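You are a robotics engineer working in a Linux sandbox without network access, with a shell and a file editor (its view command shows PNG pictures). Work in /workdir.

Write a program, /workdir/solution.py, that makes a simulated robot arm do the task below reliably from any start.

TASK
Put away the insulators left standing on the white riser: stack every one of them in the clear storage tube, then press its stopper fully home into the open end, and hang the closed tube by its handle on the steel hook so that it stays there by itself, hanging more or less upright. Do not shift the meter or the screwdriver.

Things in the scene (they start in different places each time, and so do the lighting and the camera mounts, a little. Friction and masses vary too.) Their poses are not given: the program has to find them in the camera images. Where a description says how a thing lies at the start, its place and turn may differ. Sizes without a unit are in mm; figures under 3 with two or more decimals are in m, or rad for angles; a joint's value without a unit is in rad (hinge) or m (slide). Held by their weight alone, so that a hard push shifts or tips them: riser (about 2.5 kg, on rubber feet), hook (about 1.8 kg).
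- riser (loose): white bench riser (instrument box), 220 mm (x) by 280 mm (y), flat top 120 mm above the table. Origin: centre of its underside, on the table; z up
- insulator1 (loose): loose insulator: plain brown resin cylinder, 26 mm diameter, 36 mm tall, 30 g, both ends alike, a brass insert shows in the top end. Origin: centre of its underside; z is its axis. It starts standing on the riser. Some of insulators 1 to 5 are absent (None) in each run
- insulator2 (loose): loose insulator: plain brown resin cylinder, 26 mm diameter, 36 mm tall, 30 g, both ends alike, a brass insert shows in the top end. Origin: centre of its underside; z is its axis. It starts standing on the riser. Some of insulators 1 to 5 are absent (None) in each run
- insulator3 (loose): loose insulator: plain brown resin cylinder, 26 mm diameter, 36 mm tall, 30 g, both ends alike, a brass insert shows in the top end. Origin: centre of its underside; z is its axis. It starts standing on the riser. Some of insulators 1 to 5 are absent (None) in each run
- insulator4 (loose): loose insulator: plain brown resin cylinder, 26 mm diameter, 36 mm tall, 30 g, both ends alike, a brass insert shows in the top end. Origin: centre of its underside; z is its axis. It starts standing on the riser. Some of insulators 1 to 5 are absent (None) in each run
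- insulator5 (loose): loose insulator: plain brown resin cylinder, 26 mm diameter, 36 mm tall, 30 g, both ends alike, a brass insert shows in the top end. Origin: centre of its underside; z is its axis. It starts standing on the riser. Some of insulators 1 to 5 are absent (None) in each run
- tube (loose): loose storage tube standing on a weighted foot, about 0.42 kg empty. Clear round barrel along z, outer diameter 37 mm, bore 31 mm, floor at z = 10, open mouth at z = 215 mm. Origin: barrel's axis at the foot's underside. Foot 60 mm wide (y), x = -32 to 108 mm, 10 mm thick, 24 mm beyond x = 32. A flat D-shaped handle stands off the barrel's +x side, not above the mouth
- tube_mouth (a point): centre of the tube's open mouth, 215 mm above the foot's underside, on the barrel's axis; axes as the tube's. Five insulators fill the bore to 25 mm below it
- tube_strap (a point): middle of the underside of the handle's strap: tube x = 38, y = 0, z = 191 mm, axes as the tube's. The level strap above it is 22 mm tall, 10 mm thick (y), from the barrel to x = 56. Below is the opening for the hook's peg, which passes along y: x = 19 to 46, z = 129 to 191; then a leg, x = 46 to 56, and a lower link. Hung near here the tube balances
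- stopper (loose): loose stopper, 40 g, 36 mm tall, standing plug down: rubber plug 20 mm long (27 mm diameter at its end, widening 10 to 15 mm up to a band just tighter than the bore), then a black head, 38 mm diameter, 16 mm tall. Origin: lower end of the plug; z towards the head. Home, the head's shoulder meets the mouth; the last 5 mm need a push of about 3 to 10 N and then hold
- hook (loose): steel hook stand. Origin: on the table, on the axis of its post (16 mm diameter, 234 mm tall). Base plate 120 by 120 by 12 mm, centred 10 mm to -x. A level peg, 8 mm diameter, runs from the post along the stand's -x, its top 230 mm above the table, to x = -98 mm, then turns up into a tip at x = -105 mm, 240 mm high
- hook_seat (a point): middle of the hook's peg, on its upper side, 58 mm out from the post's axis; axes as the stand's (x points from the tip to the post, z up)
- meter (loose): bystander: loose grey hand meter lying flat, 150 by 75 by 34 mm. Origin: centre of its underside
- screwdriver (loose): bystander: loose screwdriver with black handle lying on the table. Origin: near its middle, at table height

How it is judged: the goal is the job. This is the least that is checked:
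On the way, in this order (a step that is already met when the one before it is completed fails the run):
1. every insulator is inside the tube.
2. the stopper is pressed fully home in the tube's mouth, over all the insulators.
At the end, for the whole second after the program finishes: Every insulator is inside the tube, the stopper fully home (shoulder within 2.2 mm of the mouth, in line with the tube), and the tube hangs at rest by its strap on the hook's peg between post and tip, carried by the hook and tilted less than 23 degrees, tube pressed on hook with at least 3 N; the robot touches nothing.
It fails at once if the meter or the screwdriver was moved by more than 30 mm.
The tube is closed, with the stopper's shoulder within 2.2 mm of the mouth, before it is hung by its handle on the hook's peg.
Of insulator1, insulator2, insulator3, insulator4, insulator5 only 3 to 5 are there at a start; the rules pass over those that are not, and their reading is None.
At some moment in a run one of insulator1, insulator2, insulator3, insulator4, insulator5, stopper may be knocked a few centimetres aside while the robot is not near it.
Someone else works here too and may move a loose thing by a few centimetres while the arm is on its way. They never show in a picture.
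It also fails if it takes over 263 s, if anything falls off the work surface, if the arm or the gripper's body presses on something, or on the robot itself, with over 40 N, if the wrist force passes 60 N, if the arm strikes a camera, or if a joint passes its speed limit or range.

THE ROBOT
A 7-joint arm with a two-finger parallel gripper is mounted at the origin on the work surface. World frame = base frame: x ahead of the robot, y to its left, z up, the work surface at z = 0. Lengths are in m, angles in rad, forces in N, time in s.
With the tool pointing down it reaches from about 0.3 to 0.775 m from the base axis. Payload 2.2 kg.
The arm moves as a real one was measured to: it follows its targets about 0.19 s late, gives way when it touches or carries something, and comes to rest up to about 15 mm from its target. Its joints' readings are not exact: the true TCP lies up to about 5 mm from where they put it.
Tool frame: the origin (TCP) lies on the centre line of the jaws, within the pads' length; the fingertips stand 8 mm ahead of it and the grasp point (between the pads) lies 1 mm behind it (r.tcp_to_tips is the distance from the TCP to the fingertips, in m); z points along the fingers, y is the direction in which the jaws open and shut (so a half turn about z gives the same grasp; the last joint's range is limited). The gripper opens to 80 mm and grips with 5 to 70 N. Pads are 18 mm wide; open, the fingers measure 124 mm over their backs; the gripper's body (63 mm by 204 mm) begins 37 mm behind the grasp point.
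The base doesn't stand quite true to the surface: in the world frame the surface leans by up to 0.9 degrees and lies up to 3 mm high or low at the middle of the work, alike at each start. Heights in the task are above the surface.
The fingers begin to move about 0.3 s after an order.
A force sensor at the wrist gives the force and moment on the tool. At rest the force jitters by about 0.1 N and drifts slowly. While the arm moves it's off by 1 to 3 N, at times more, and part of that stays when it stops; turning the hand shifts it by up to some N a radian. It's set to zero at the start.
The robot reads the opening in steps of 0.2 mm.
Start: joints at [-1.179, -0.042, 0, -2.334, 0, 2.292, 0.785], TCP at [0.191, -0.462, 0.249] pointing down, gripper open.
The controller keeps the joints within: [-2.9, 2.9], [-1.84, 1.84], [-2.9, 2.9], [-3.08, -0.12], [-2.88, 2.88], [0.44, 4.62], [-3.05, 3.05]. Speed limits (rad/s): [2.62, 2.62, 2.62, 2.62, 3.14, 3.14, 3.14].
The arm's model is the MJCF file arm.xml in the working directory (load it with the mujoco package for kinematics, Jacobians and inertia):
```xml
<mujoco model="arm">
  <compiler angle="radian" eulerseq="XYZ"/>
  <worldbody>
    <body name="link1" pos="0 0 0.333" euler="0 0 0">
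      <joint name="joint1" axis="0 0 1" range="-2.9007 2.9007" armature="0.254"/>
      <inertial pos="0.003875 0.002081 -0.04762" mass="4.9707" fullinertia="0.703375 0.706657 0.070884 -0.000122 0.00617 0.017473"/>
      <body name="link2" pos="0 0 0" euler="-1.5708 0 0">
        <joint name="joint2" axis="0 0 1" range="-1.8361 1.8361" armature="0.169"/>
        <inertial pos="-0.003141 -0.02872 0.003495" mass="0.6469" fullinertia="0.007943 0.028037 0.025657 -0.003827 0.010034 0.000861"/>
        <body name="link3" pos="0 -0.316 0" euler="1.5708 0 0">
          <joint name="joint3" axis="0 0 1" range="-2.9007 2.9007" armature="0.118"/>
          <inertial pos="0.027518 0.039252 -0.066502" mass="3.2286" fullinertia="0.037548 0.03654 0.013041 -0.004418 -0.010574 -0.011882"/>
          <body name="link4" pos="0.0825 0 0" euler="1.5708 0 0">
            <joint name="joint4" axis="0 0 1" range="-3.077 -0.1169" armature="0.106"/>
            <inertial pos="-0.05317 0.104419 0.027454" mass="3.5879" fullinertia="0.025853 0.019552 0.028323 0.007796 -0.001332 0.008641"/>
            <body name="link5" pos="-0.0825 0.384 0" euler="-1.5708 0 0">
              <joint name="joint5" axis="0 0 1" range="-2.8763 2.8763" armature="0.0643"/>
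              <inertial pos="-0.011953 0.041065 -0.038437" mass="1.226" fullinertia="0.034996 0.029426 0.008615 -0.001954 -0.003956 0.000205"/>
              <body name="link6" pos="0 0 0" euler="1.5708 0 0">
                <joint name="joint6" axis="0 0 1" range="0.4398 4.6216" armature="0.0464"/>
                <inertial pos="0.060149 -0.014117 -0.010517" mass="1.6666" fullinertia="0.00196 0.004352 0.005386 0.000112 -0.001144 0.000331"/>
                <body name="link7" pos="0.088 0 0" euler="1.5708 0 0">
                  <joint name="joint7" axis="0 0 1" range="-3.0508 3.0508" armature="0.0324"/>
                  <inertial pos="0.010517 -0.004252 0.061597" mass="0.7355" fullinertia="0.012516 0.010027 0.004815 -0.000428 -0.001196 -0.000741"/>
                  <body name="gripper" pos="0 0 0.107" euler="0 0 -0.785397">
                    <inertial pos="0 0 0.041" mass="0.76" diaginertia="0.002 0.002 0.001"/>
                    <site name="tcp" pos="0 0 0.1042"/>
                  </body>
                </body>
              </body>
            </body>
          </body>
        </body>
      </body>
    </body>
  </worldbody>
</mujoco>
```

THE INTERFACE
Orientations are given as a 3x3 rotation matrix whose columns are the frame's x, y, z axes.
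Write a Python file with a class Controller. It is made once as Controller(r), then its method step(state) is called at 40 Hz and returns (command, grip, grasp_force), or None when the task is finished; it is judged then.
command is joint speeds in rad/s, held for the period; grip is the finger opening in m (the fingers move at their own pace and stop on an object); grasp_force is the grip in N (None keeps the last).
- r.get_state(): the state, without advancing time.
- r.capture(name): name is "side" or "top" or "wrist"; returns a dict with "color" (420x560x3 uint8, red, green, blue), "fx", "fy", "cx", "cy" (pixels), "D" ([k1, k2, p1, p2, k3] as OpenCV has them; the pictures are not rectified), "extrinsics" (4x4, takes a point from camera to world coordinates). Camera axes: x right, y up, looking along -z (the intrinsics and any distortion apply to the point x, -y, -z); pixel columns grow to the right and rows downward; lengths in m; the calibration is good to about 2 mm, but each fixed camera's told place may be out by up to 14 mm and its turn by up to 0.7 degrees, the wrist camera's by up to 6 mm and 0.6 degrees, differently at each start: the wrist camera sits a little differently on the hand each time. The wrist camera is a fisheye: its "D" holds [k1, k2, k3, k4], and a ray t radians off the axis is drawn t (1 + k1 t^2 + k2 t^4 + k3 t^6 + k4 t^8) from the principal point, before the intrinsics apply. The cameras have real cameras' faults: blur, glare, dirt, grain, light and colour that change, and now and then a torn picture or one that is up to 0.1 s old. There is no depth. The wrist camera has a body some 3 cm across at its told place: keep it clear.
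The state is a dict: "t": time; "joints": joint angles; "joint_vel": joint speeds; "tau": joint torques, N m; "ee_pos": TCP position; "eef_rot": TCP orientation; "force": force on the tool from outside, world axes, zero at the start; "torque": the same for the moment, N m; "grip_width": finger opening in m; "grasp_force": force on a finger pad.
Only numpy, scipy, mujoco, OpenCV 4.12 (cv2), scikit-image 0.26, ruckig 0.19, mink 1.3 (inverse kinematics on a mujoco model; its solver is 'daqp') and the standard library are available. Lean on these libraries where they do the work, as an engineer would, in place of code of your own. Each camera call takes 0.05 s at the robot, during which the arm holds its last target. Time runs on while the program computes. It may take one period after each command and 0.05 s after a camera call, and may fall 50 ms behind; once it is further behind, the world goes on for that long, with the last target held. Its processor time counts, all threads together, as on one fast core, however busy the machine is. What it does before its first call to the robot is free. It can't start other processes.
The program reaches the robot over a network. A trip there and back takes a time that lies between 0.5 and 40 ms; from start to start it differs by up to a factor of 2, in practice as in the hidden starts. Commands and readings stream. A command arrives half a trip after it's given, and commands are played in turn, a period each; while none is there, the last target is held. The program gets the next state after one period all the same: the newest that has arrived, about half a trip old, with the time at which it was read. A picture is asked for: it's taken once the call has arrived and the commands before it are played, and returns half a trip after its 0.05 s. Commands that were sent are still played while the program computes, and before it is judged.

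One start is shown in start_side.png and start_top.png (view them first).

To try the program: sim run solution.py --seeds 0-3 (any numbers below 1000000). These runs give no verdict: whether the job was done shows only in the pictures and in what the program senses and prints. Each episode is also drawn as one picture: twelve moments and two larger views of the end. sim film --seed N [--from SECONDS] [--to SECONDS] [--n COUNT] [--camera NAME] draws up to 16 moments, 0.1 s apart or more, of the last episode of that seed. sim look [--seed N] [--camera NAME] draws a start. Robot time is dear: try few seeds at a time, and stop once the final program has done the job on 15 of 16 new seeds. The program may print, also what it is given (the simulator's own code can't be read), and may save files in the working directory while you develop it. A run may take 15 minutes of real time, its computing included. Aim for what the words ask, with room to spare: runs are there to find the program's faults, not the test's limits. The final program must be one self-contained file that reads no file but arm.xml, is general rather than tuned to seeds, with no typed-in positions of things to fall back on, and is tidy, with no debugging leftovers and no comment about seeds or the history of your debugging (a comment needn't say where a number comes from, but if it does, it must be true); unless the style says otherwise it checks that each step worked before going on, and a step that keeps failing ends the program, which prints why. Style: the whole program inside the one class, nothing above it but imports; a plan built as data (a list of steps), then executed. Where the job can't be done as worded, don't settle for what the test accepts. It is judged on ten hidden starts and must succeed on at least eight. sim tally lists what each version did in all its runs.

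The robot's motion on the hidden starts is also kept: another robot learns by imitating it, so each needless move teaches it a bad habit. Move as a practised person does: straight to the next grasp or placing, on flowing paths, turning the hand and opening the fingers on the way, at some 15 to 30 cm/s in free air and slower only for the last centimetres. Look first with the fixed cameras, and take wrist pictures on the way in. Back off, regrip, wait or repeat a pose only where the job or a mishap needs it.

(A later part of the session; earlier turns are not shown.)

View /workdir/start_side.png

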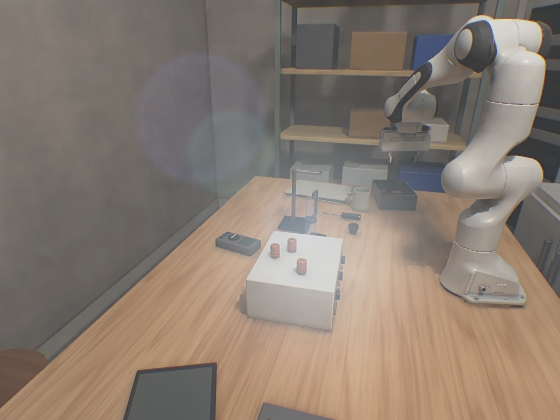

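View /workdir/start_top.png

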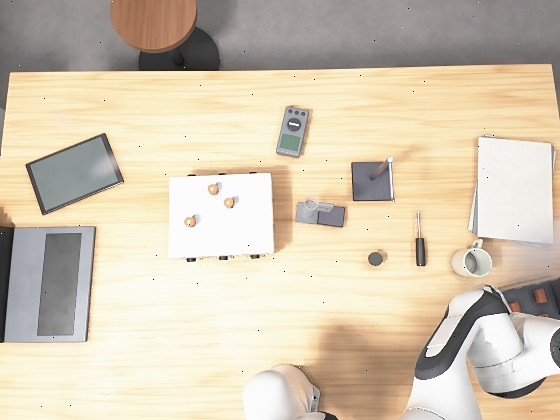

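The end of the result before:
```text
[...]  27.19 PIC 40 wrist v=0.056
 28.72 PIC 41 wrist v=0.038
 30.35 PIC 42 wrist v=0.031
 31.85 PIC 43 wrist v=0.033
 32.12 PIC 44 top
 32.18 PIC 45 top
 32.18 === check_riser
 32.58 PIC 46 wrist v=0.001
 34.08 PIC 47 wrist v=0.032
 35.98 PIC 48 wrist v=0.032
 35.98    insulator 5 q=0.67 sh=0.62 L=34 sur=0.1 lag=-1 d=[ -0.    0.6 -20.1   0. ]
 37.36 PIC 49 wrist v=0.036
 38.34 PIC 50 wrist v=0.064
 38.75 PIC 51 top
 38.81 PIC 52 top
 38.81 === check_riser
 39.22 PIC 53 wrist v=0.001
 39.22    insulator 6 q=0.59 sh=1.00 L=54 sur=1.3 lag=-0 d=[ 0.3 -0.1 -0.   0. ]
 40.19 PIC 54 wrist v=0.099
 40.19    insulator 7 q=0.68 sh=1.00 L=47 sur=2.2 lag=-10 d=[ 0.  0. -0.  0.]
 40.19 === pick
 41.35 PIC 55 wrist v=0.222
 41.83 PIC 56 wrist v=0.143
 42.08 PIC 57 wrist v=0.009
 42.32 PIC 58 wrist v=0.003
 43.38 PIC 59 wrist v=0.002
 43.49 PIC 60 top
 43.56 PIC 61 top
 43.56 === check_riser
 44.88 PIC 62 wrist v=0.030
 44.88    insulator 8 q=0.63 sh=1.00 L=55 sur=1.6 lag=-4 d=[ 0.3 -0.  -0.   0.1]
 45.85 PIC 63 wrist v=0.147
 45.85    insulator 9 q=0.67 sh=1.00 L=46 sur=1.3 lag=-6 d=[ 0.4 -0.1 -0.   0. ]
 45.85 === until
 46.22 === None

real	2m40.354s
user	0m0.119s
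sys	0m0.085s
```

```bash
cd /workdir/dev && cp runs/s8.pkl runs/s8f.pkl; cat > rawf.py <<'E'
from rp import *
d=load(sys.argv[1]); L=[]
for k in sys.argv[2:]:
    p=d['pics'][int(k)]; im=p['shot']['color'].copy(); cv2.putText(im,f"{k} {p['t']:.1f}",(5,20),0,.7,(255,255,255),2)
    for n,px,w,ok in p['m']:
        if 'insul' in n:
            for a in px: cv2.circle(im,tuple(a.round().astype(int)),1,(0,255,0),-1)
    L.append(im)
sheet(L)
E
python rawf.py 8f 39 40 41 42 43 48 53 54 57
```

View /workdir/dev/T.png

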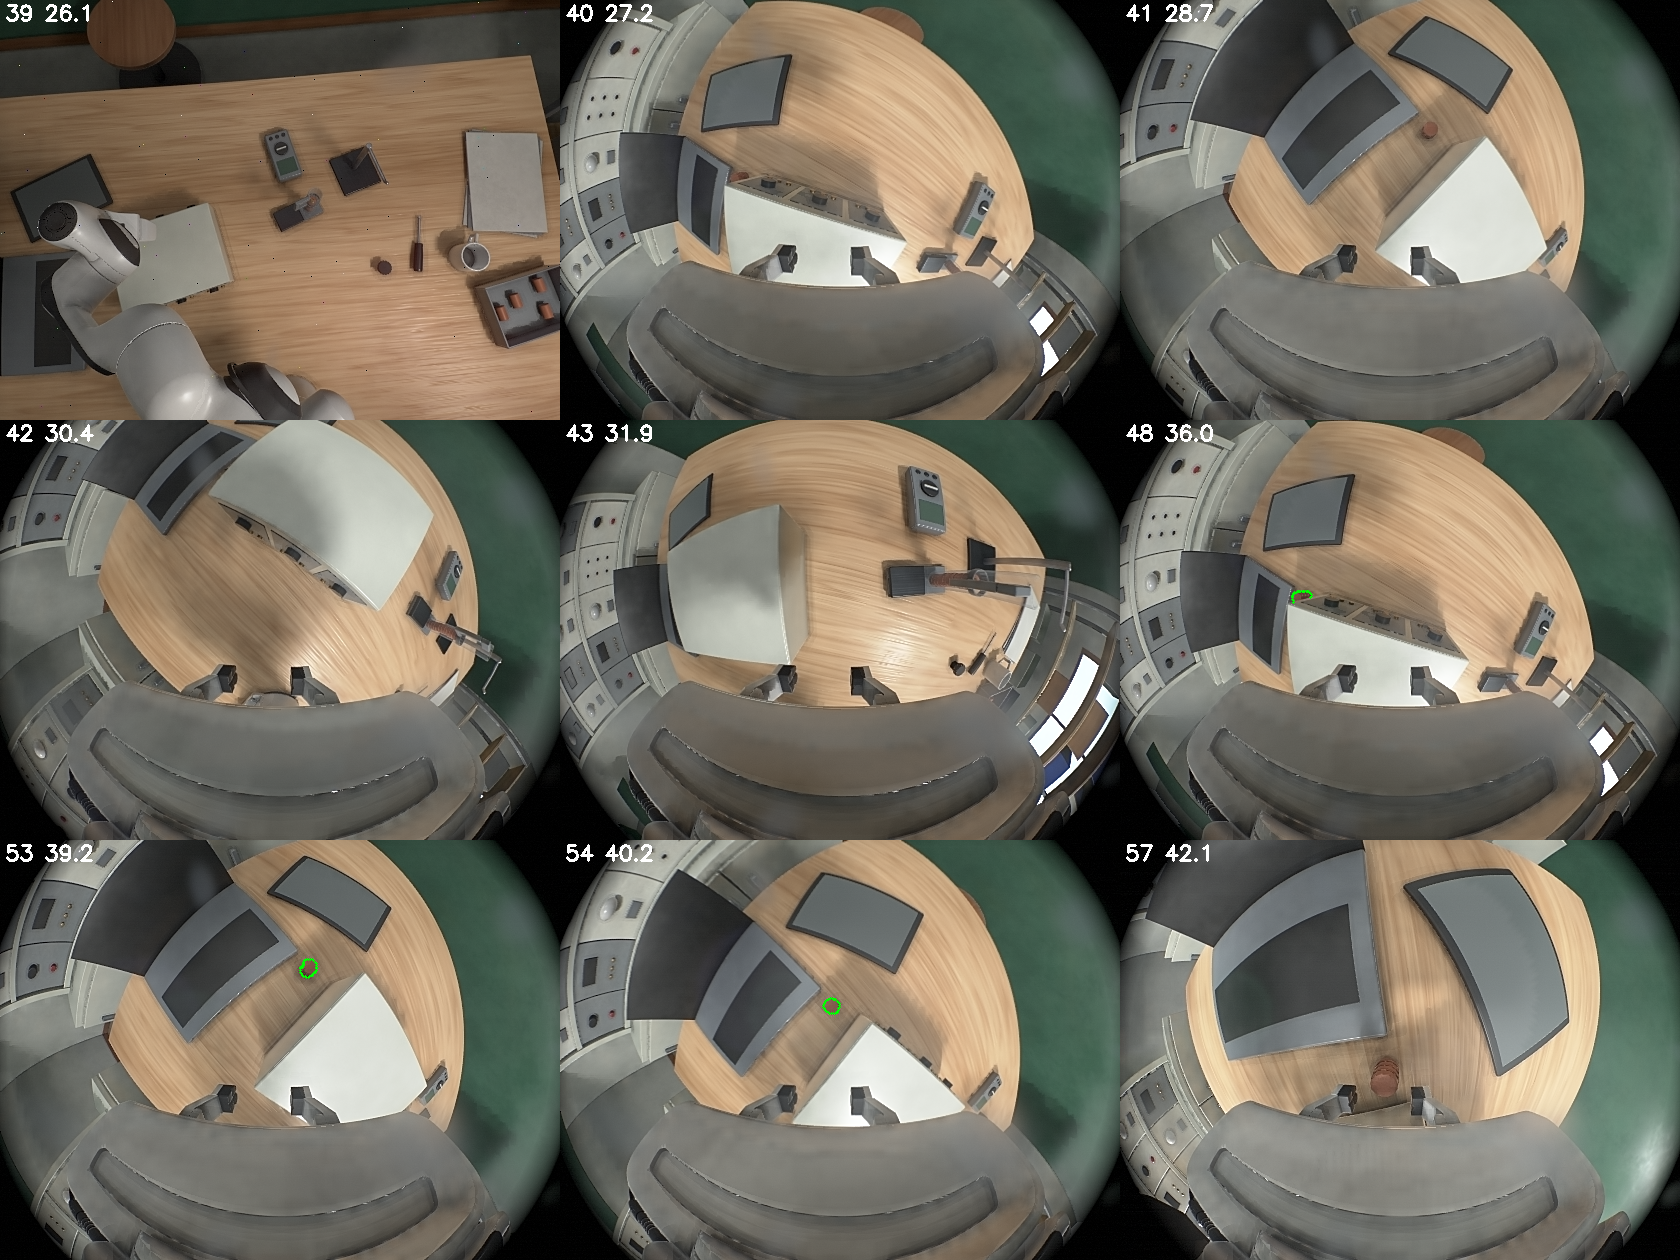

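```bash
cd /workdir/dev && cat > t3.py <<'E'
from rp import *
d=load('8f'); L=[]
for k,c in ((30,(95,250)),(41,(310,130)),(54,(272,166)),(57,(265,235)),(59,(265,200)),(25,(265,230))):
    im=cv2.GaussianBlur(d['pics'][k]['shot']['color'].astype(np.float32),(0,0),.6)
    l=np.log(im+10); red=l[...,0]-l[...,1]; g2=l[...,0]-1.6*l[...,1]+.6*l[...,2]
    s=np.s_[max(c[1]-45,0):c[1]+45,max(c[0]-45,0):c[0]+45]
    print(k,np.percentile(red[s],[10,50,90,98]),np.percentile(g2[s],[10,50,90,98]))
    L.append(np.vstack([cv2.resize(np.clip(a,0,255).astype(np.uint8),None,fx=3,fy=3,interpolation=cv2.INTER_CUBIC) for a in (im[s]*1.3,np.dstack([red[s]*400]*3),np.dstack([g2[s]*500+60]*3))]))
sheet(L,6)
E
python t3.py
```

View /workdir/dev/T.png

```text
30 [-0.02  0.04  0.21  0.23] [-0.05  0.    0.05  0.09]
41 [-0.03  0.14  0.17  0.27] [-0.03  0.03  0.04  0.16]
54 [-0.04  0.13  0.16  0.22] [-0.03  0.03  0.04  0.11]
57 [0.01 0.14 0.26 0.35] [-0.01  0.03  0.14  0.23]
59 [-0.04  0.14  0.18  0.33] [-0.03  0.03  0.05  0.21]
25 [-0.02 -0.02  0.17  0.32] [-0.05 -0.05  0.04  0.2 ]
```

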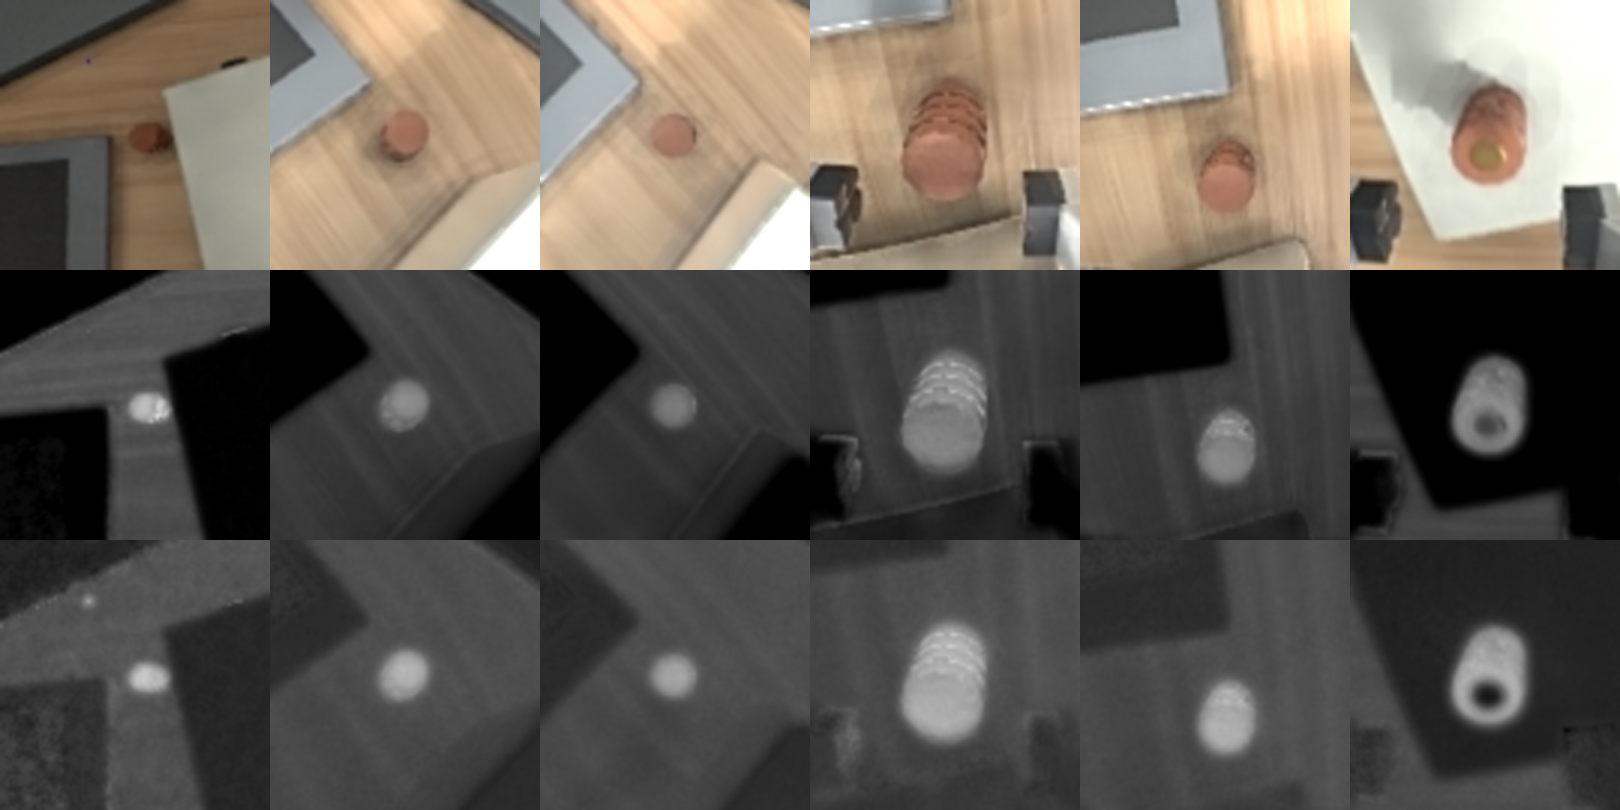

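```bash
cd /workdir && cp solution.py dev/v7.py && cat > /tmp/e.py <<'E'
import sys; sys.path.insert(0,'dev')
from edit import *
meth('find_insulators','''
    def find_insulators(self, picture, fallen=False):
        """Adds the unknown insulators that stand on the riser; if fallen, also lying or around it."""
        R, p = self.pose("riser")
        places = (self.grid(0.3, 0.336, 0.006) if fallen else self.grid(0.104, 0.134, 0.004)) @ R.T + p
        supports = self.RISER_TOP * self.over_riser(places)
        middles = places + np.outer(supports + 0.02, R[:, 2])
        pixels = self.project(picture, middles[:, None] + self.grid(0.004, 0.004, 0.008))
        redness = self.sample(self.redness(picture), pixels).mean(1)
        redness -= np.median(redness[supports > 0]) if not fallen else np.percentile(redness, 75)
        red = np.flatnonzero(redness > 0.08)
        red = red[~self.hidden(picture.p, middles[red], self.solids(picture))]
        ways = [("insulator", 0.0)] + [("lying insulator", yaw) for yaw in np.arange(8 * fallen) * np.pi / 8]
        for i in red[self.peaks(places[red], redness[red], 3 if fallen else 8, 0.028)]:
            solids = self.solids(picture)
            matches = [(self.fit(picture, kind, *self.stand(*places[i, :2], yaw, supports[i]), solids, True), kind)
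                       for kind, yaw in ways]
            match, kind = max(matches, key=lambda m: m[0].quality if m[0] else 0.0)
            if self.convincing(match, kind) and match.share > 0.6 and all(
                    np.linalg.norm(match.p - self.pose(other)[1]) > 0.024 for other in self.insulators()):
                name = f"insulator {next(self.numbers)}"
                self.add_thing(name, kind, *match.p[:2], np.arctan2(match.R[1, 0], match.R[0, 0]), supports[i])
                self.absorb(picture, name, match)
''')
rep('''while len(found) < count and np.isfinite(scores.max()):''','''while len(found) < count and np.isfinite(scores).any():''')
rep('''    @staticmethod
    def project(picture, points):''','''    @staticmethod
    def redness(picture):
        """A mix of the colours' logarithms in which resin stands out from wood, paint and shadow."""
        if picture.redness is None:
            picture.redness = cv2.transform(cv2.log(picture.image + 10), np.float32([[1, -1.6, 0.6]]))
        return picture.redness

    def best_view(self, picture, kind, p):
        """The picture itself, or its redness for an insulator that is down on the brown table."""
        if not kind.endswith("insulator") or p[2] > self.RISER_TOP / 2:
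            return picture
        image = cv2.cvtColor(700 * self.redness(picture), cv2.COLOR_GRAY2RGB)
        return SimpleNamespace(**{**vars(picture), "image": image, "tensor": None})

    @staticmethod
    def project(picture, points):''')
rep('''        picture = SimpleNamespace(camera=camera, image=cv2.GaussianBlur(color.astype(np.float32), (0, 0), 0.6),
                                  focal=np.array([shot["fx"], shot["fy"]]), centre=np.array([shot["cx"], shot["cy"]]),
                                  D=shot["D"], told=shot["extrinsics"], tensor=None, blur=1.0, sharp=True, opening=self.state["grip_width"])
''','''        picture = SimpleNamespace(camera=camera, image=cv2.GaussianBlur(color.astype(np.float32), (0, 0), 0.6),
                                  focal=np.array([shot["fx"], shot["fy"]]), centre=np.array([shot["cx"], shot["cy"]]),
                                  D=shot["D"], told=shot["extrinsics"], opening=self.state["grip_width"],
                                  blur=1.0, sharp=True, tensor=None, redness=None)
''')
rep('''        match = self.align(picture, shape, R, p, sigma, solids, spreads=(3, 2.5, 2) if far else (3, 2, 1.4, 1, 0.8))''',
'''        view = self.best_view(picture, kind, p)
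        match = self.align(view, shape, R, p, sigma, solids, spreads=(3, 2.5, 2) if far else (3, 2, 1.4, 1, 0.8))''')
rep('''            match = self.align(picture, shape, R, p, sigma, solids, spreads=(2, 1.4, 1, 0.8))
        if match and kind''','''            match = self.align(view, shape, R, p, sigma, solids, spreads=(2, 1.4, 1, 0.8))
        if match and kind''')
rep('''scores = self.scan(picture, outline, turned, p, shifts)''','''scores = self.scan(self.best_view(picture, kind, p), outline, turned, p, shifts)''')
meth('hunt','''
    def hunt(self):
        """Seeks an insulator that has fallen over or off the riser, if need be along each of its sides."""
        self.find_insulators(self.photo("top"), fallen=True)
        R, p = self.pose("riser")
        sides = [p + R @ side for side in ([0.17, 0, 0], [-0.17, 0, 0], [0, 0.2, 0], [0, -0.2, 0])]
        while sides and not self.insulators():
            spot = sides.pop(np.argmin([np.linalg.norm(side - self.goal()[:3]) for side in sides]))
            outward = np.arctan2(spot[1], spot[0])
            reach = np.clip(np.linalg.norm(spot[:2]) - self.mount[0, 3], 0.28, 0.72)
            view = np.r_[reach * np.cos(outward), reach * np.sin(outward), 0.19, 0, 0, outward]
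            if self.clearance(view[None], self.hand_boxes(self.grip), self.obstacles()) < 0.02:
                view[2] = 0.28
            yield from self.until((yield from self.swing_to(view)))
            self.find_insulators((yield from self.snap()), fallen=True)

    def watch_pieces(self):
        """Follows the waiting pieces in a top picture, taken while the arm is out of its way."""
        top = yield from self.snap("top")
        seen = yield from self.see(top, ["riser", *self.insulators(), "stopper"])
        for name in set(self.insulators()) - set(seen):
            if not self.hidden(top.p, self.pose(name)[1] + self.grid(0.02, 0.02, 0.04), self.solids(top, name)).any():
                self.find_afresh(top, name)

    def find_afresh(self, picture, name):
        """Looks for an insulator that is gone from its place, and replans for it if it is found."""
        known = len(self.things)
        thing = self.things.pop(name)
        self.find_insulators(picture, fallen=True)
        if len(self.things) == known:
            self.things[name] = self.things.pop(list(self.things)[-1])
        elif len(self.things) < known and picture.camera == "top":
            self.things[name] = thing
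''')
save()
E
python /tmp/e.py
```

```bash
cd /workdir && cat > /tmp/e.py <<'E'
import sys; sys.path.insert(0,'dev')
import edit
from edit import *
a=edit.s.index('    def find_afresh'); b=edit.s.index('    def stand_back')
edit.s=edit.s[:a]+edit.s[b:]
rep('''                self.find_afresh(top, name)
''','''                known, missing = len(self.things), self.things.pop(name)
                self.find_insulators(top, fallen=True)
                if len(self.things) < known:
                    self.things[name] = missing
''')
rep('''        yield from self.see((yield from self.snap("top")), ["riser", *self.insulators(), "stopper"])
''','''        yield from self.watch_pieces()
''')
rep('''            del self.things[name]
            self.find_insulators(picture)
''','''            del self.things[name]
            self.find_insulators(picture, fallen=True)
''')
rep('''near = near[np.linalg.norm(near, axis=1) > 0.03] if kind == "stopper" else near[:0]''','''near = near[(np.linalg.norm(near, axis=1) > 0.03) & (p[2] < self.RISER_TOP)]''')
save()
E
python /tmp/e.py; cd dev; cat off.py | head -60; cat > t2.py <<'E'
from rp import *
d=load('8f'); L=[]
for k in (30,37,39,40,41,42,43,53,54,57,59):
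    c,pic=restore(d,k)
    for n in c.insulators(): del c.things[n]
    c.numbers=iter(range(20,99)); t=time.process_time()
    c.find_insulators(pic,True); print(k,round(time.process_time()-t,2),[(n,c.things[n].kind,(c.pose(n)[1]*1e3).round(1)) for n in c.insulators()])
    for n in c.insulators():
        L.append(show(c,pic,c.fit(pic,c.things[n].kind,*c.pose(n),c.solids(pic,n)),W=80,txt=str(k)))
sheet(L,4)
E
OMP_NUM_THREADS=1 python t2.py; OMP_NUM_THREADS=1 python off.py
```

View /workdir/dev/T.png

```text
import sys,os,pickle,time,numpy as np,cv2
sys.path.insert(0,'/workdir'); os.chdir('/workdir')
from solution import Controller
np.set_printoptions(precision=2,suppress=True,linewidth=180)
class R:
    tcp_to_tips=.008
    def __init__(s,st,d): s.st=st; s.d=d
    def get_state(s): return s.st
    def capture(s,n): return s.d[n][0]
def overlay(c,pic,z,names=None):
    im=cv2.resize(pic.image.clip(0,255).astype(np.uint8),None,fx=z,fy=z,interpolation=cv2.INTER_CUBIC)
    for n,t in c.things.items():
        Rr,p=c.pose(n); o=c.outline(pic,c.shapes[t.kind],Rr,p,c.solids(pic,n))
        if len(o.points):
            for a in c.project(pic,o.points@Rr.T+p): im[int((a[1]+.5)*z):int((a[1]+.5)*z)+2,int((a[0]+.5)*z):int((a[0]+.5)*z)+2]=(0,0,255)
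    return im
if __name__=='__main__':
    L=[]
    for i in (map(int,sys.argv[1:]) if sys.argv[1:] else range(14)):
        st,d=pickle.load(open(f'dev/probe{i}.pkl','rb')); c=Controller(R(st,d))
        log=[]; ab=c.absorb
        def absorb(pic,n,m,lim=np.inf):
            r=ab(pic,n,m,lim); log.append(f'{n[:3]}:{m.quality:.2f}'+('' if r else 'X')); return r
        c.absorb=absorb
        t=time.process_time(); g=c.survey()
        try:
            while True: next(g)
        except StopIteration as e: res=e.value
        print(i,res,round(time.process_time()-t,2),' '.join(log),c.x[:3]*1e3,c.x[22].round(2))
        L.append(overlay(c,c.photo('top'),2)[160:620,200:900])
    while len(L)%3: L.append(L[0]*0)
    cv2.imwrite('dev/T.png',np.vstack([np.hstack(L[k:k+3]) for k in range(0,len(L),3)])[...,::-1])
30 0.31 [('insulator 20', 'lying insulator', array([357. ,  25.1,  -5.4])), ('insulator 21', 'lying insulator', array([317. ,  27.9,  -6. ]))]
37 0.19 [('insulator 20', 'lying insulator', array([455.4, 502.7,  -5.2]))]
39 0.01 []
40 0.11 [('insulator 20', 'insulator', array([454.2, 509.9,  -5.7]))]
41 0.14 [('insulator 20', 'insulator', array([458.3, 505.8,  -5.7]))]
42 0.02 []
43 0.02 []
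53 0.13 [('insulator 20', 'insulator', array([458.5, 505.6,  -5.6]))]
54 0.13 [('insulator 20', 'insulator', array([457.7, 504.8,  -5.4]))]
57 0.23 [('insulator 20', 'insulator', array([455.8, 503.4,  -5.1]))]
59 0.1 [('insulator 20', 'insulator', array([456. , 504. ,  -5.2]))]
0 None 0.74 ris:0.70 hoo:0.79 met:0.55 tub:0.39 sto:0.90 ins:0.90 ins:0.82 ins:0.84 ins:0.85 ins:0.86 pad:0.82 [ 3.77 -2.76  0.96] -0.11
1 None 0.57 ris:0.73 hoo:0.73 met:0.71 tub:0.60 sto:0.90 ins:0.81 ins:0.82 ins:0.87 ins:0.85 ins:0.88 pad:0.82 [3.08 3.58 0.09] -0.07
2 None 0.74 ris:0.72 hoo:0.71 met:0.67 tub:0.45 sto:0.87 ins:0.84 ins:0.91 ins:0.91 ins:0.90 pad:0.82 [ 4.66 -0.81 -0.94] -0.13
3 None 1.05 ris:0.87 hoo:0.59 met:0.58 tub:0.59 sto:0.88 ins:0.91 ins:0.91 pad:0.75 [-0.03 -0.85  1.87] -0.1
4 None 1.1 ris:0.82 hoo:0.65 met:0.49 tub:0.55 sto:0.93 ins:0.92 ins:0.88 ins:0.92 ins:0.84 ins:0.91 pad:0.79 [-0.45 -0.55 -5.01] -0.05
5 None 0.6 ris:0.70 hoo:0.82 met:0.64 tub:0.59 sto:0.90 ins:0.85 ins:0.87 ins:0.88 ins:0.84 ins:0.76 pad:0.79 [-2.76 -1.83 -4.09] -0.0
6 None 0.83 ris:0.75 hoo:0.69 met:0.47 tub:0.57 sto:0.91 ins:0.86 ins:0.78 ins:0.87 pad:0.77 [ 0.57 -2.1   3.29] -0.14
7 None 0.77 ris:0.84 hoo:0.68 met:0.68 tub:0.57 sto:0.90 ins:0.81 ins:0.86 ins:0.76 ins:0.80 pad:0.80 [1.05 1.05 0.11] 0.04
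8 None 0.6 ris:0.76 hoo:0.80 met:0.60 tub:0.57 sto:0.87 ins:0.76 ins:0.89 ins:0.86 pad:0.79 [ 1.37 -2.74  0.18] -0.08
9 None 0.97 ris:0.77 hoo:0.62 met:0.58 tub:0.51 sto:0.88 ins:0.71 ins:0.73 ins:0.81 ins:0.74 pad:0.76 [2.28 1.85 0.24] -0.01
10 None 0.92 ris:0.91 hoo:0.72 met:0.64 tub:0.51 sto:0.88 ins:0.89 ins:0.88 ins:0.86 pad:0.84 [ 4.24  3.01 -3.33] -0.01
11 None 0.64 ris:0.88 hoo:0.80 met:0.55 tub:0.66 sto:0.91 ins:0.77 ins:0.91 ins:0.88 ins:0.82 ins:0.91 pad:0.82 [ 4.75 -1.58 -1.81] -0.02
12 None 1.06 ris:0.80 hoo:0.53 met:0.51 tub:0.44 sto:0.93 ins:0.87 ins:0.85 ins:0.80 ins:0.82 pad:0.80 [-1.34 -0.03  2.67] -0.08
13 None 0.86 ris:0.88 hoo:0.57 met:0.68 tub:0.47 sto:0.84 ins:0.80 ins:0.70 ins:0.78 pad:0.81 [ 1.67 -3.12  0.94] -0.07
```

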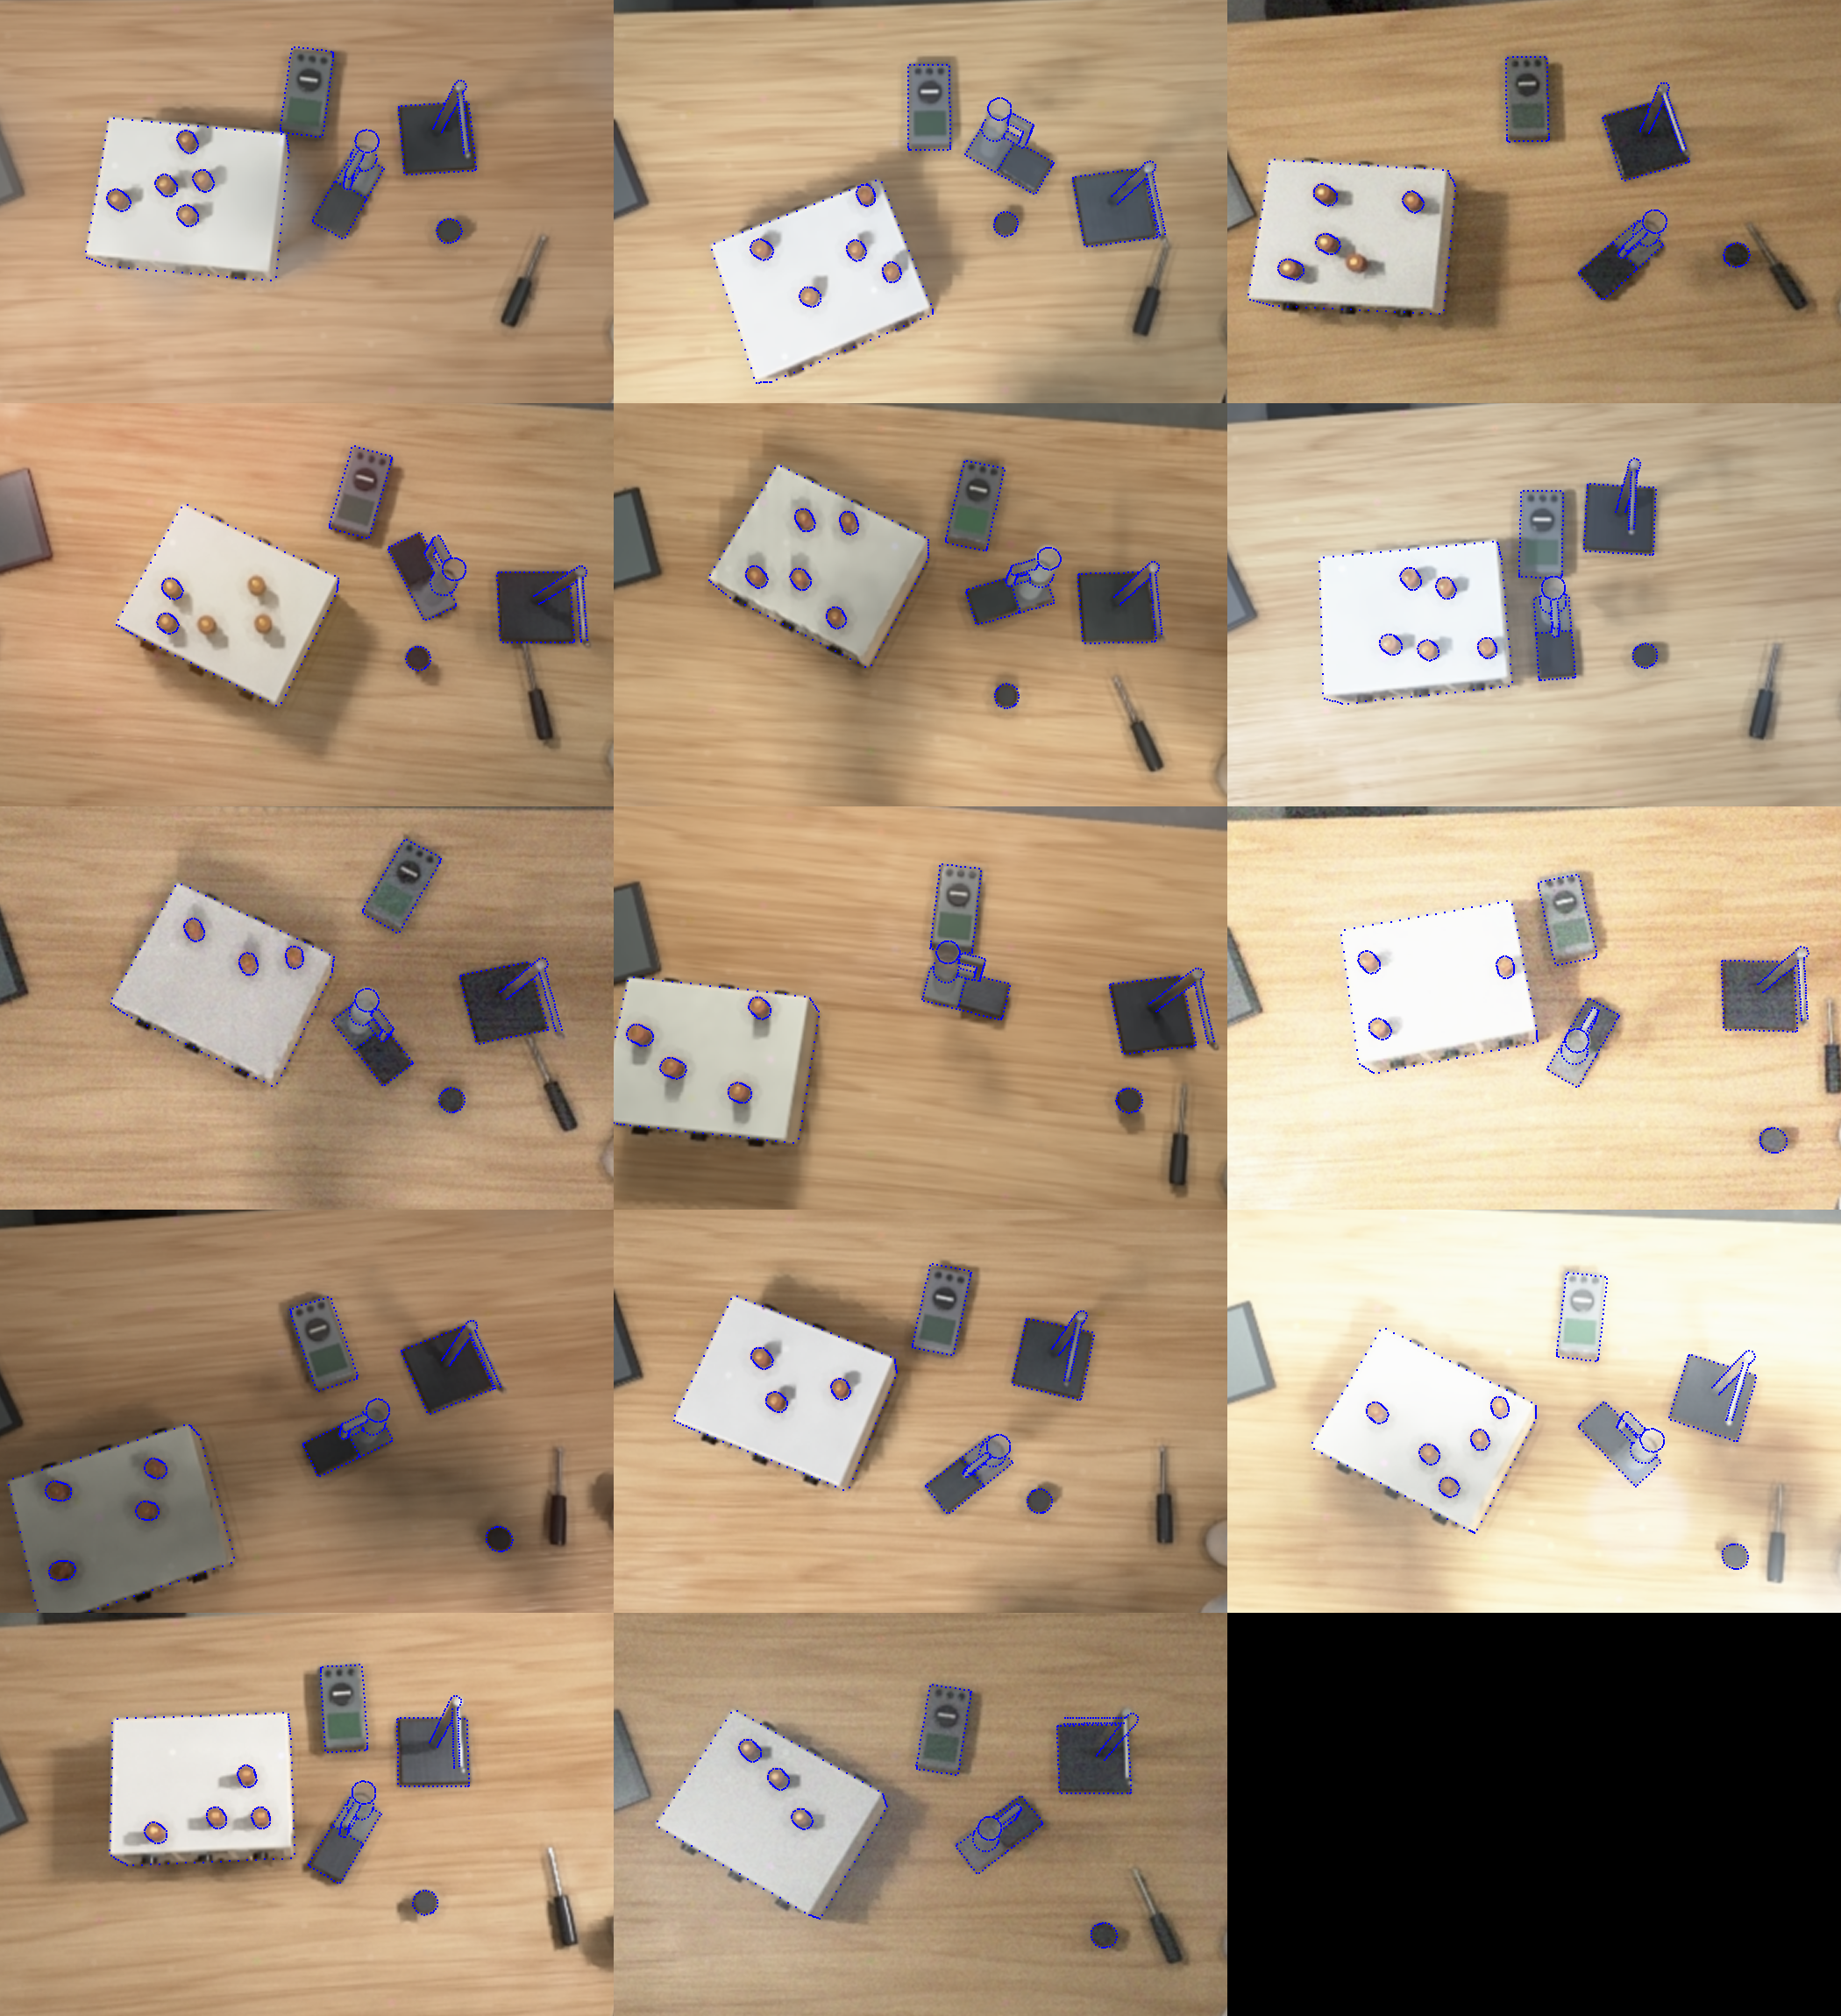

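```bash
cd /workdir && cat > /tmp/e.py <<'E'
import sys; sys.path.insert(0,'dev')
import edit
from edit import *
rep('''        middles = places + np.outer(supports + 0.02, R[:, 2])
        pixels = self.project(picture, middles[:, None] + self.grid(0.004, 0.004, 0.008))
        redness = self.sample(self.redness(picture), pixels).mean(1)
        redness -= np.median(redness[supports > 0]) if not fallen else np.percentile(redness, 75)
        red = np.flatnonzero(redness > 0.08)
''','''        middles = places + np.outer(supports + 0.024, R[:, 2])
        pixels = self.project(picture, middles[:, None] + self.grid(0.006, 0.006, 0.006))
        colour = np.log(self.sample(picture.image, pixels) + 10).mean(1)
        redness = np.where(supports > 0, colour @ self.RED_ON_WHITE, colour @ self.RED_ON_WOOD)
        for support in set(supports):
            redness[supports == support] -= np.percentile(redness[supports == support], 50 if support else 75)
        red = np.flatnonzero(redness > np.where(supports > 0, 0.08, 0.04))
''')
a=edit.s.index('    @staticmethod\n    def redness'); b=edit.s.index('    def best_view')
edit.s=edit.s[:a]+edit.s[b:]
meth('best_view','''
    def best_view(self, picture, kind, p):
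        """The picture itself, or its redness for an insulator that is down on the brown table."""
        if not kind.endswith("insulator") or p[2] > self.RISER_TOP / 2:
            return picture
        if picture.redness is None:
            redness = cv2.transform(cv2.log(picture.image + 10), 700 * self.RED_ON_WOOD[None])
            picture.redness = cv2.cvtColor(redness, cv2.COLOR_GRAY2RGB)
        return SimpleNamespace(**{**vars(picture), "image": picture.redness, "tensor": None})
''')
rep('''    # Grasps: height''','''    # Mixes of the logarithms of red, green and blue in which an insulator stands out.
    RED_ON_WHITE = np.array([1.0, -1.0, 0.0])
    RED_ON_WOOD = np.array([1.0, -1.6, 0.6])

    # Grasps: height''')
rep('''            inside, outside = np.log(np.median(self.sample(picture.image, bands), axis=1) + 10)
            darker = outside - inside
            match.quality *= darker[0] > 0.2 if kind == "stopper" else darker[1] - darker[0] > 0.06
''','''            inside, outside = np.log(self.sample(picture.image, bands) + 10)
            contrast = np.median(inside, axis=0) - np.median(outside, axis=0)
            if kind == "stopper":
                match.quality *= contrast[0] < -0.2
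            elif view is picture:
                match.quality *= contrast @ self.RED_ON_WHITE > 0.06
            else:
                match.quality *= np.percentile((inside - outside) @ self.RED_ON_WOOD, 15) > 0.025
''')
save()
E
python /tmp/e.py; cd dev;  OMP_NUM_THREADS=1 python off.py | cut -c1-120; OMP_NUM_THREADS=1 python t2.py
```

View /workdir/dev/T.png

```text
0 None 0.57 ris:0.70 hoo:0.79 met:0.55 tub:0.39 sto:0.90 ins:0.90 ins:0.82 ins:0.84 ins:0.85 ins:0.86 pad:0.82 [ 3.77 -2
1 None 0.53 ris:0.73 hoo:0.73 met:0.71 tub:0.60 sto:0.90 ins:0.81 ins:0.82 ins:0.87 ins:0.85 ins:0.88 pad:0.82 [3.08 3.5
2 None 0.58 ris:0.72 hoo:0.71 met:0.67 tub:0.45 sto:0.87 ins:0.91 ins:0.90 ins:0.91 ins:0.80 ins:0.84 pad:0.82 [ 4.66 -0
3 None 0.68 ris:0.87 hoo:0.59 met:0.58 tub:0.59 sto:0.88 ins:0.91 ins:0.92 ins:0.91 ins:0.87 ins:0.90 pad:0.75 [-0.03 -0
4 None 0.81 ris:0.82 hoo:0.65 met:0.49 tub:0.55 sto:0.93 ins:0.92 ins:0.88 ins:0.92 ins:0.91 ins:0.84 pad:0.79 [-0.45 -0
5 None 0.53 ris:0.70 hoo:0.82 met:0.64 tub:0.59 sto:0.90 ins:0.84 ins:0.88 ins:0.87 ins:0.84 ins:0.76 pad:0.79 [-2.76 -1
6 None 0.7 ris:0.75 hoo:0.69 met:0.47 tub:0.57 sto:0.91 ins:0.78 ins:0.86 ins:0.87 pad:0.77 [ 0.57 -2.1   3.29] -0.14
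7 None 0.83 ris:0.84 hoo:0.68 met:0.68 tub:0.57 sto:0.90 ins:0.81 ins:0.86 ins:0.80 ins:0.76 pad:0.80 [1.05 1.05 0.11] 0
8 None 0.61 ris:0.76 hoo:0.80 met:0.60 tub:0.57 sto:0.87 ins:0.86 ins:0.76 ins:0.89 pad:0.79 [ 1.37 -2.74  0.18] -0.08
9 None 0.85 ris:0.77 hoo:0.62 met:0.58 tub:0.51 sto:0.88 ins:0.81 ins:0.71 ins:0.73 ins:0.74 pad:0.76 [2.28 1.85 0.24] -
10 None 0.74 ris:0.91 hoo:0.72 met:0.64 tub:0.51 sto:0.88 ins:0.89 ins:0.87 ins:0.86 pad:0.84 [ 4.24  3.01 -3.33] -0.01
11 None 0.75 ris:0.88 hoo:0.80 met:0.55 tub:0.66 sto:0.91 ins:0.82 ins:0.88 ins:0.77 ins:0.91 ins:0.91 pad:0.82 [ 4.75 -
12 None 1.04 ris:0.80 hoo:0.53 met:0.51 tub:0.44 sto:0.93 ins:0.87 ins:0.80 ins:0.81 ins:0.85 pad:0.80 [-1.34 -0.03  2.6
13 None 0.86 ris:0.88 hoo:0.57 met:0.68 tub:0.47 sto:0.84 ins:0.81 ins:0.70 ins:0.78 pad:0.81 [ 1.67 -3.12  0.94] -0.07
30 0.28 [('insulator 20', 'insulator', array([441.1, 457.5, 113.6]))]
37 0.3 []
39 0.32 []
40 0.29 [('insulator 20', 'insulator', array([454.3, 509.7,  -5.7]))]
41 0.37 [('insulator 20', 'insulator', array([458.3, 505.8,  -5.7]))]
42 0.31 []
43 0.33 []
53 0.38 [('insulator 20', 'insulator', array([458.4, 505.6,  -5.6]))]
54 0.25 [('insulator 20', 'insulator', array([457.7, 504.8,  -5.4]))]
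57 0.44 [('insulator 20', 'insulator', array([455.8, 503.4,  -5.1]))]
59 0.27 [('insulator 20', 'insulator', array([456. , 504. ,  -5.2]))]
```

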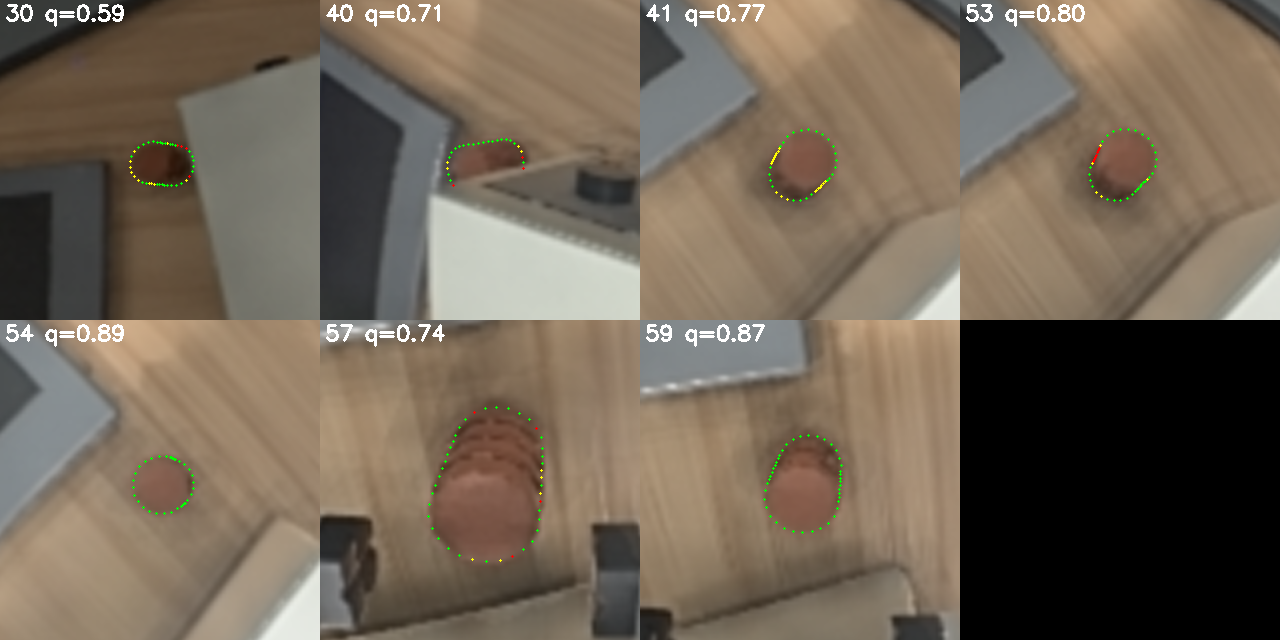

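```bash
cd /workdir && cat > /tmp/e.py <<'E'
import sys; sys.path.insert(0,'dev')
import edit
from edit import *
meth('find_insulators','''
    def find_insulators(self, picture, fallen=False):
        """Adds the unknown insulators that stand on the riser; if fallen, also lying or around it."""
        ways = [("insulator", 0.0)] + [("lying insulator", yaw) for yaw in np.arange(8 * fallen) * np.pi / 8]
        for support in (0.0, self.RISER_TOP)[not fallen:]:
            for place in self.red_spots(picture, support, 3 if fallen else 8):
                solids = self.solids(picture)
                matches = [(self.fit(picture, kind, *self.stand(*place[:2], yaw, support), solids, far=True), kind)
                           for kind, yaw in ways]
                match, kind = max(matches, key=lambda m: m[0].quality if m[0] else 0.0)
                if not self.convincing(match, kind) or match.share < 0.6 or self.over_riser(match.p) != (support > 0):
                    continue
                if all(np.linalg.norm(match.p - self.pose(other)[1]) > 0.024 for other in self.insulators()):
                    name = f"insulator {next(self.numbers)}"
                    self.add_thing(name, kind, *match.p[:2], np.arctan2(match.R[1, 0], match.R[0, 0]), support)
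                    self.absorb(picture, name, match)

    def red_spots(self, picture, support, count):
        """The reddest places in view on top of the riser, or on the table around it."""
        R, p = self.pose("riser")
        places = (self.grid(0.104, 0.134, 0.004) if support else self.grid(0.3, 0.336, 0.006)) @ R.T + p
        places = places[self.over_riser(places) == (support > 0)] + (support + 0.024) * R[:, 2]
        colour = self.sample(picture.image, self.project(picture, places[:, None] + self.grid(0.006, 0.006, 0.006)))
        redness = np.log(colour + 10).mean(1) @ (self.RED_ON_WHITE if support else self.RED_ON_WOOD)
        red = np.flatnonzero(redness > (np.median(redness) + 0.08 if support else np.percentile(redness, 75) + 0.04))
        red = red[~self.hidden(picture.p, places[red], self.solids(picture))]
        return places[red[self.peaks(places[red], redness[red], count, 0.028)]]
''')
save()
E
python /tmp/e.py; cd dev;  OMP_NUM_THREADS=1 python off.py | awk '{print $1,$2,$3,gsub(/ins:/,"")}' | tr '\n' ';'; OMP_NUM_THREADS=1 python t2.py
cat > t4.py <<'E'
from rp import *
# false positives of the fallen search in ordinary runs
for sd in ('7','8ok'):
  d=load(sd)
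  for k,p in enumerate(d['pics']):
    if k<2 or p['shot']['color'].shape[0]<10 or 'tube' not in p['things'] or (p['cam']=='wrist' and k%3): continue
    c,pic=restore(d,k); old=set(c.things); c.numbers=iter(range(20,99))
    c.find_insulators(pic,True)
    for n in set(c.things)-old: print(sd,k,p['cam'],p['held'],n,c.things[n].kind,(c.pose(n)[1]*1e3).round(1))
E
OMP_NUM_THREADS=1 python t4.py
```

```text
0 None 0.56 5;1 None 0.55 5;2 None 0.6 5;3 None 0.98 5;4 None 0.99 5;5 None 0.55 5;6 None 0.78 3;7 None 0.75 4;8 None 0.58 3;9 None 0.84 4;10 None 0.74 3;11 None 0.68 5;12 None 0.85 4;13 None 0.84 3;30 0.58 [('insulator 20', 'insulator', array([454.4, 506.6,  -6.5]))]
37 0.48 []
39 0.53 []
40 0.56 [('insulator 20', 'insulator', array([454.3, 509.7,  -5.7]))]
41 0.44 [('insulator 20', 'insulator', array([458.3, 505.8,  -5.7]))]
42 0.36 []
43 0.39 []
53 0.48 [('insulator 20', 'insulator', array([458.5, 505.6,  -5.6]))]
54 0.15 [('insulator 20', 'insulator', array([457.7, 504.8,  -5.4]))]
57 0.32 [('insulator 20', 'insulator', array([455.8, 503.4,  -5.1]))]
59 0.2 [('insulator 20', 'insulator', array([456. , 504. ,  -5.2]))]
8ok 3 wrist None insulator 20 insulator [419.3 221.  114.8]
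8ok 29 top insulator insulator 20 insulator [290.8  26.1  -5.8]
8ok 29 top insulator insulator 21 lying insulator [359.   24.9  -4.8]
```

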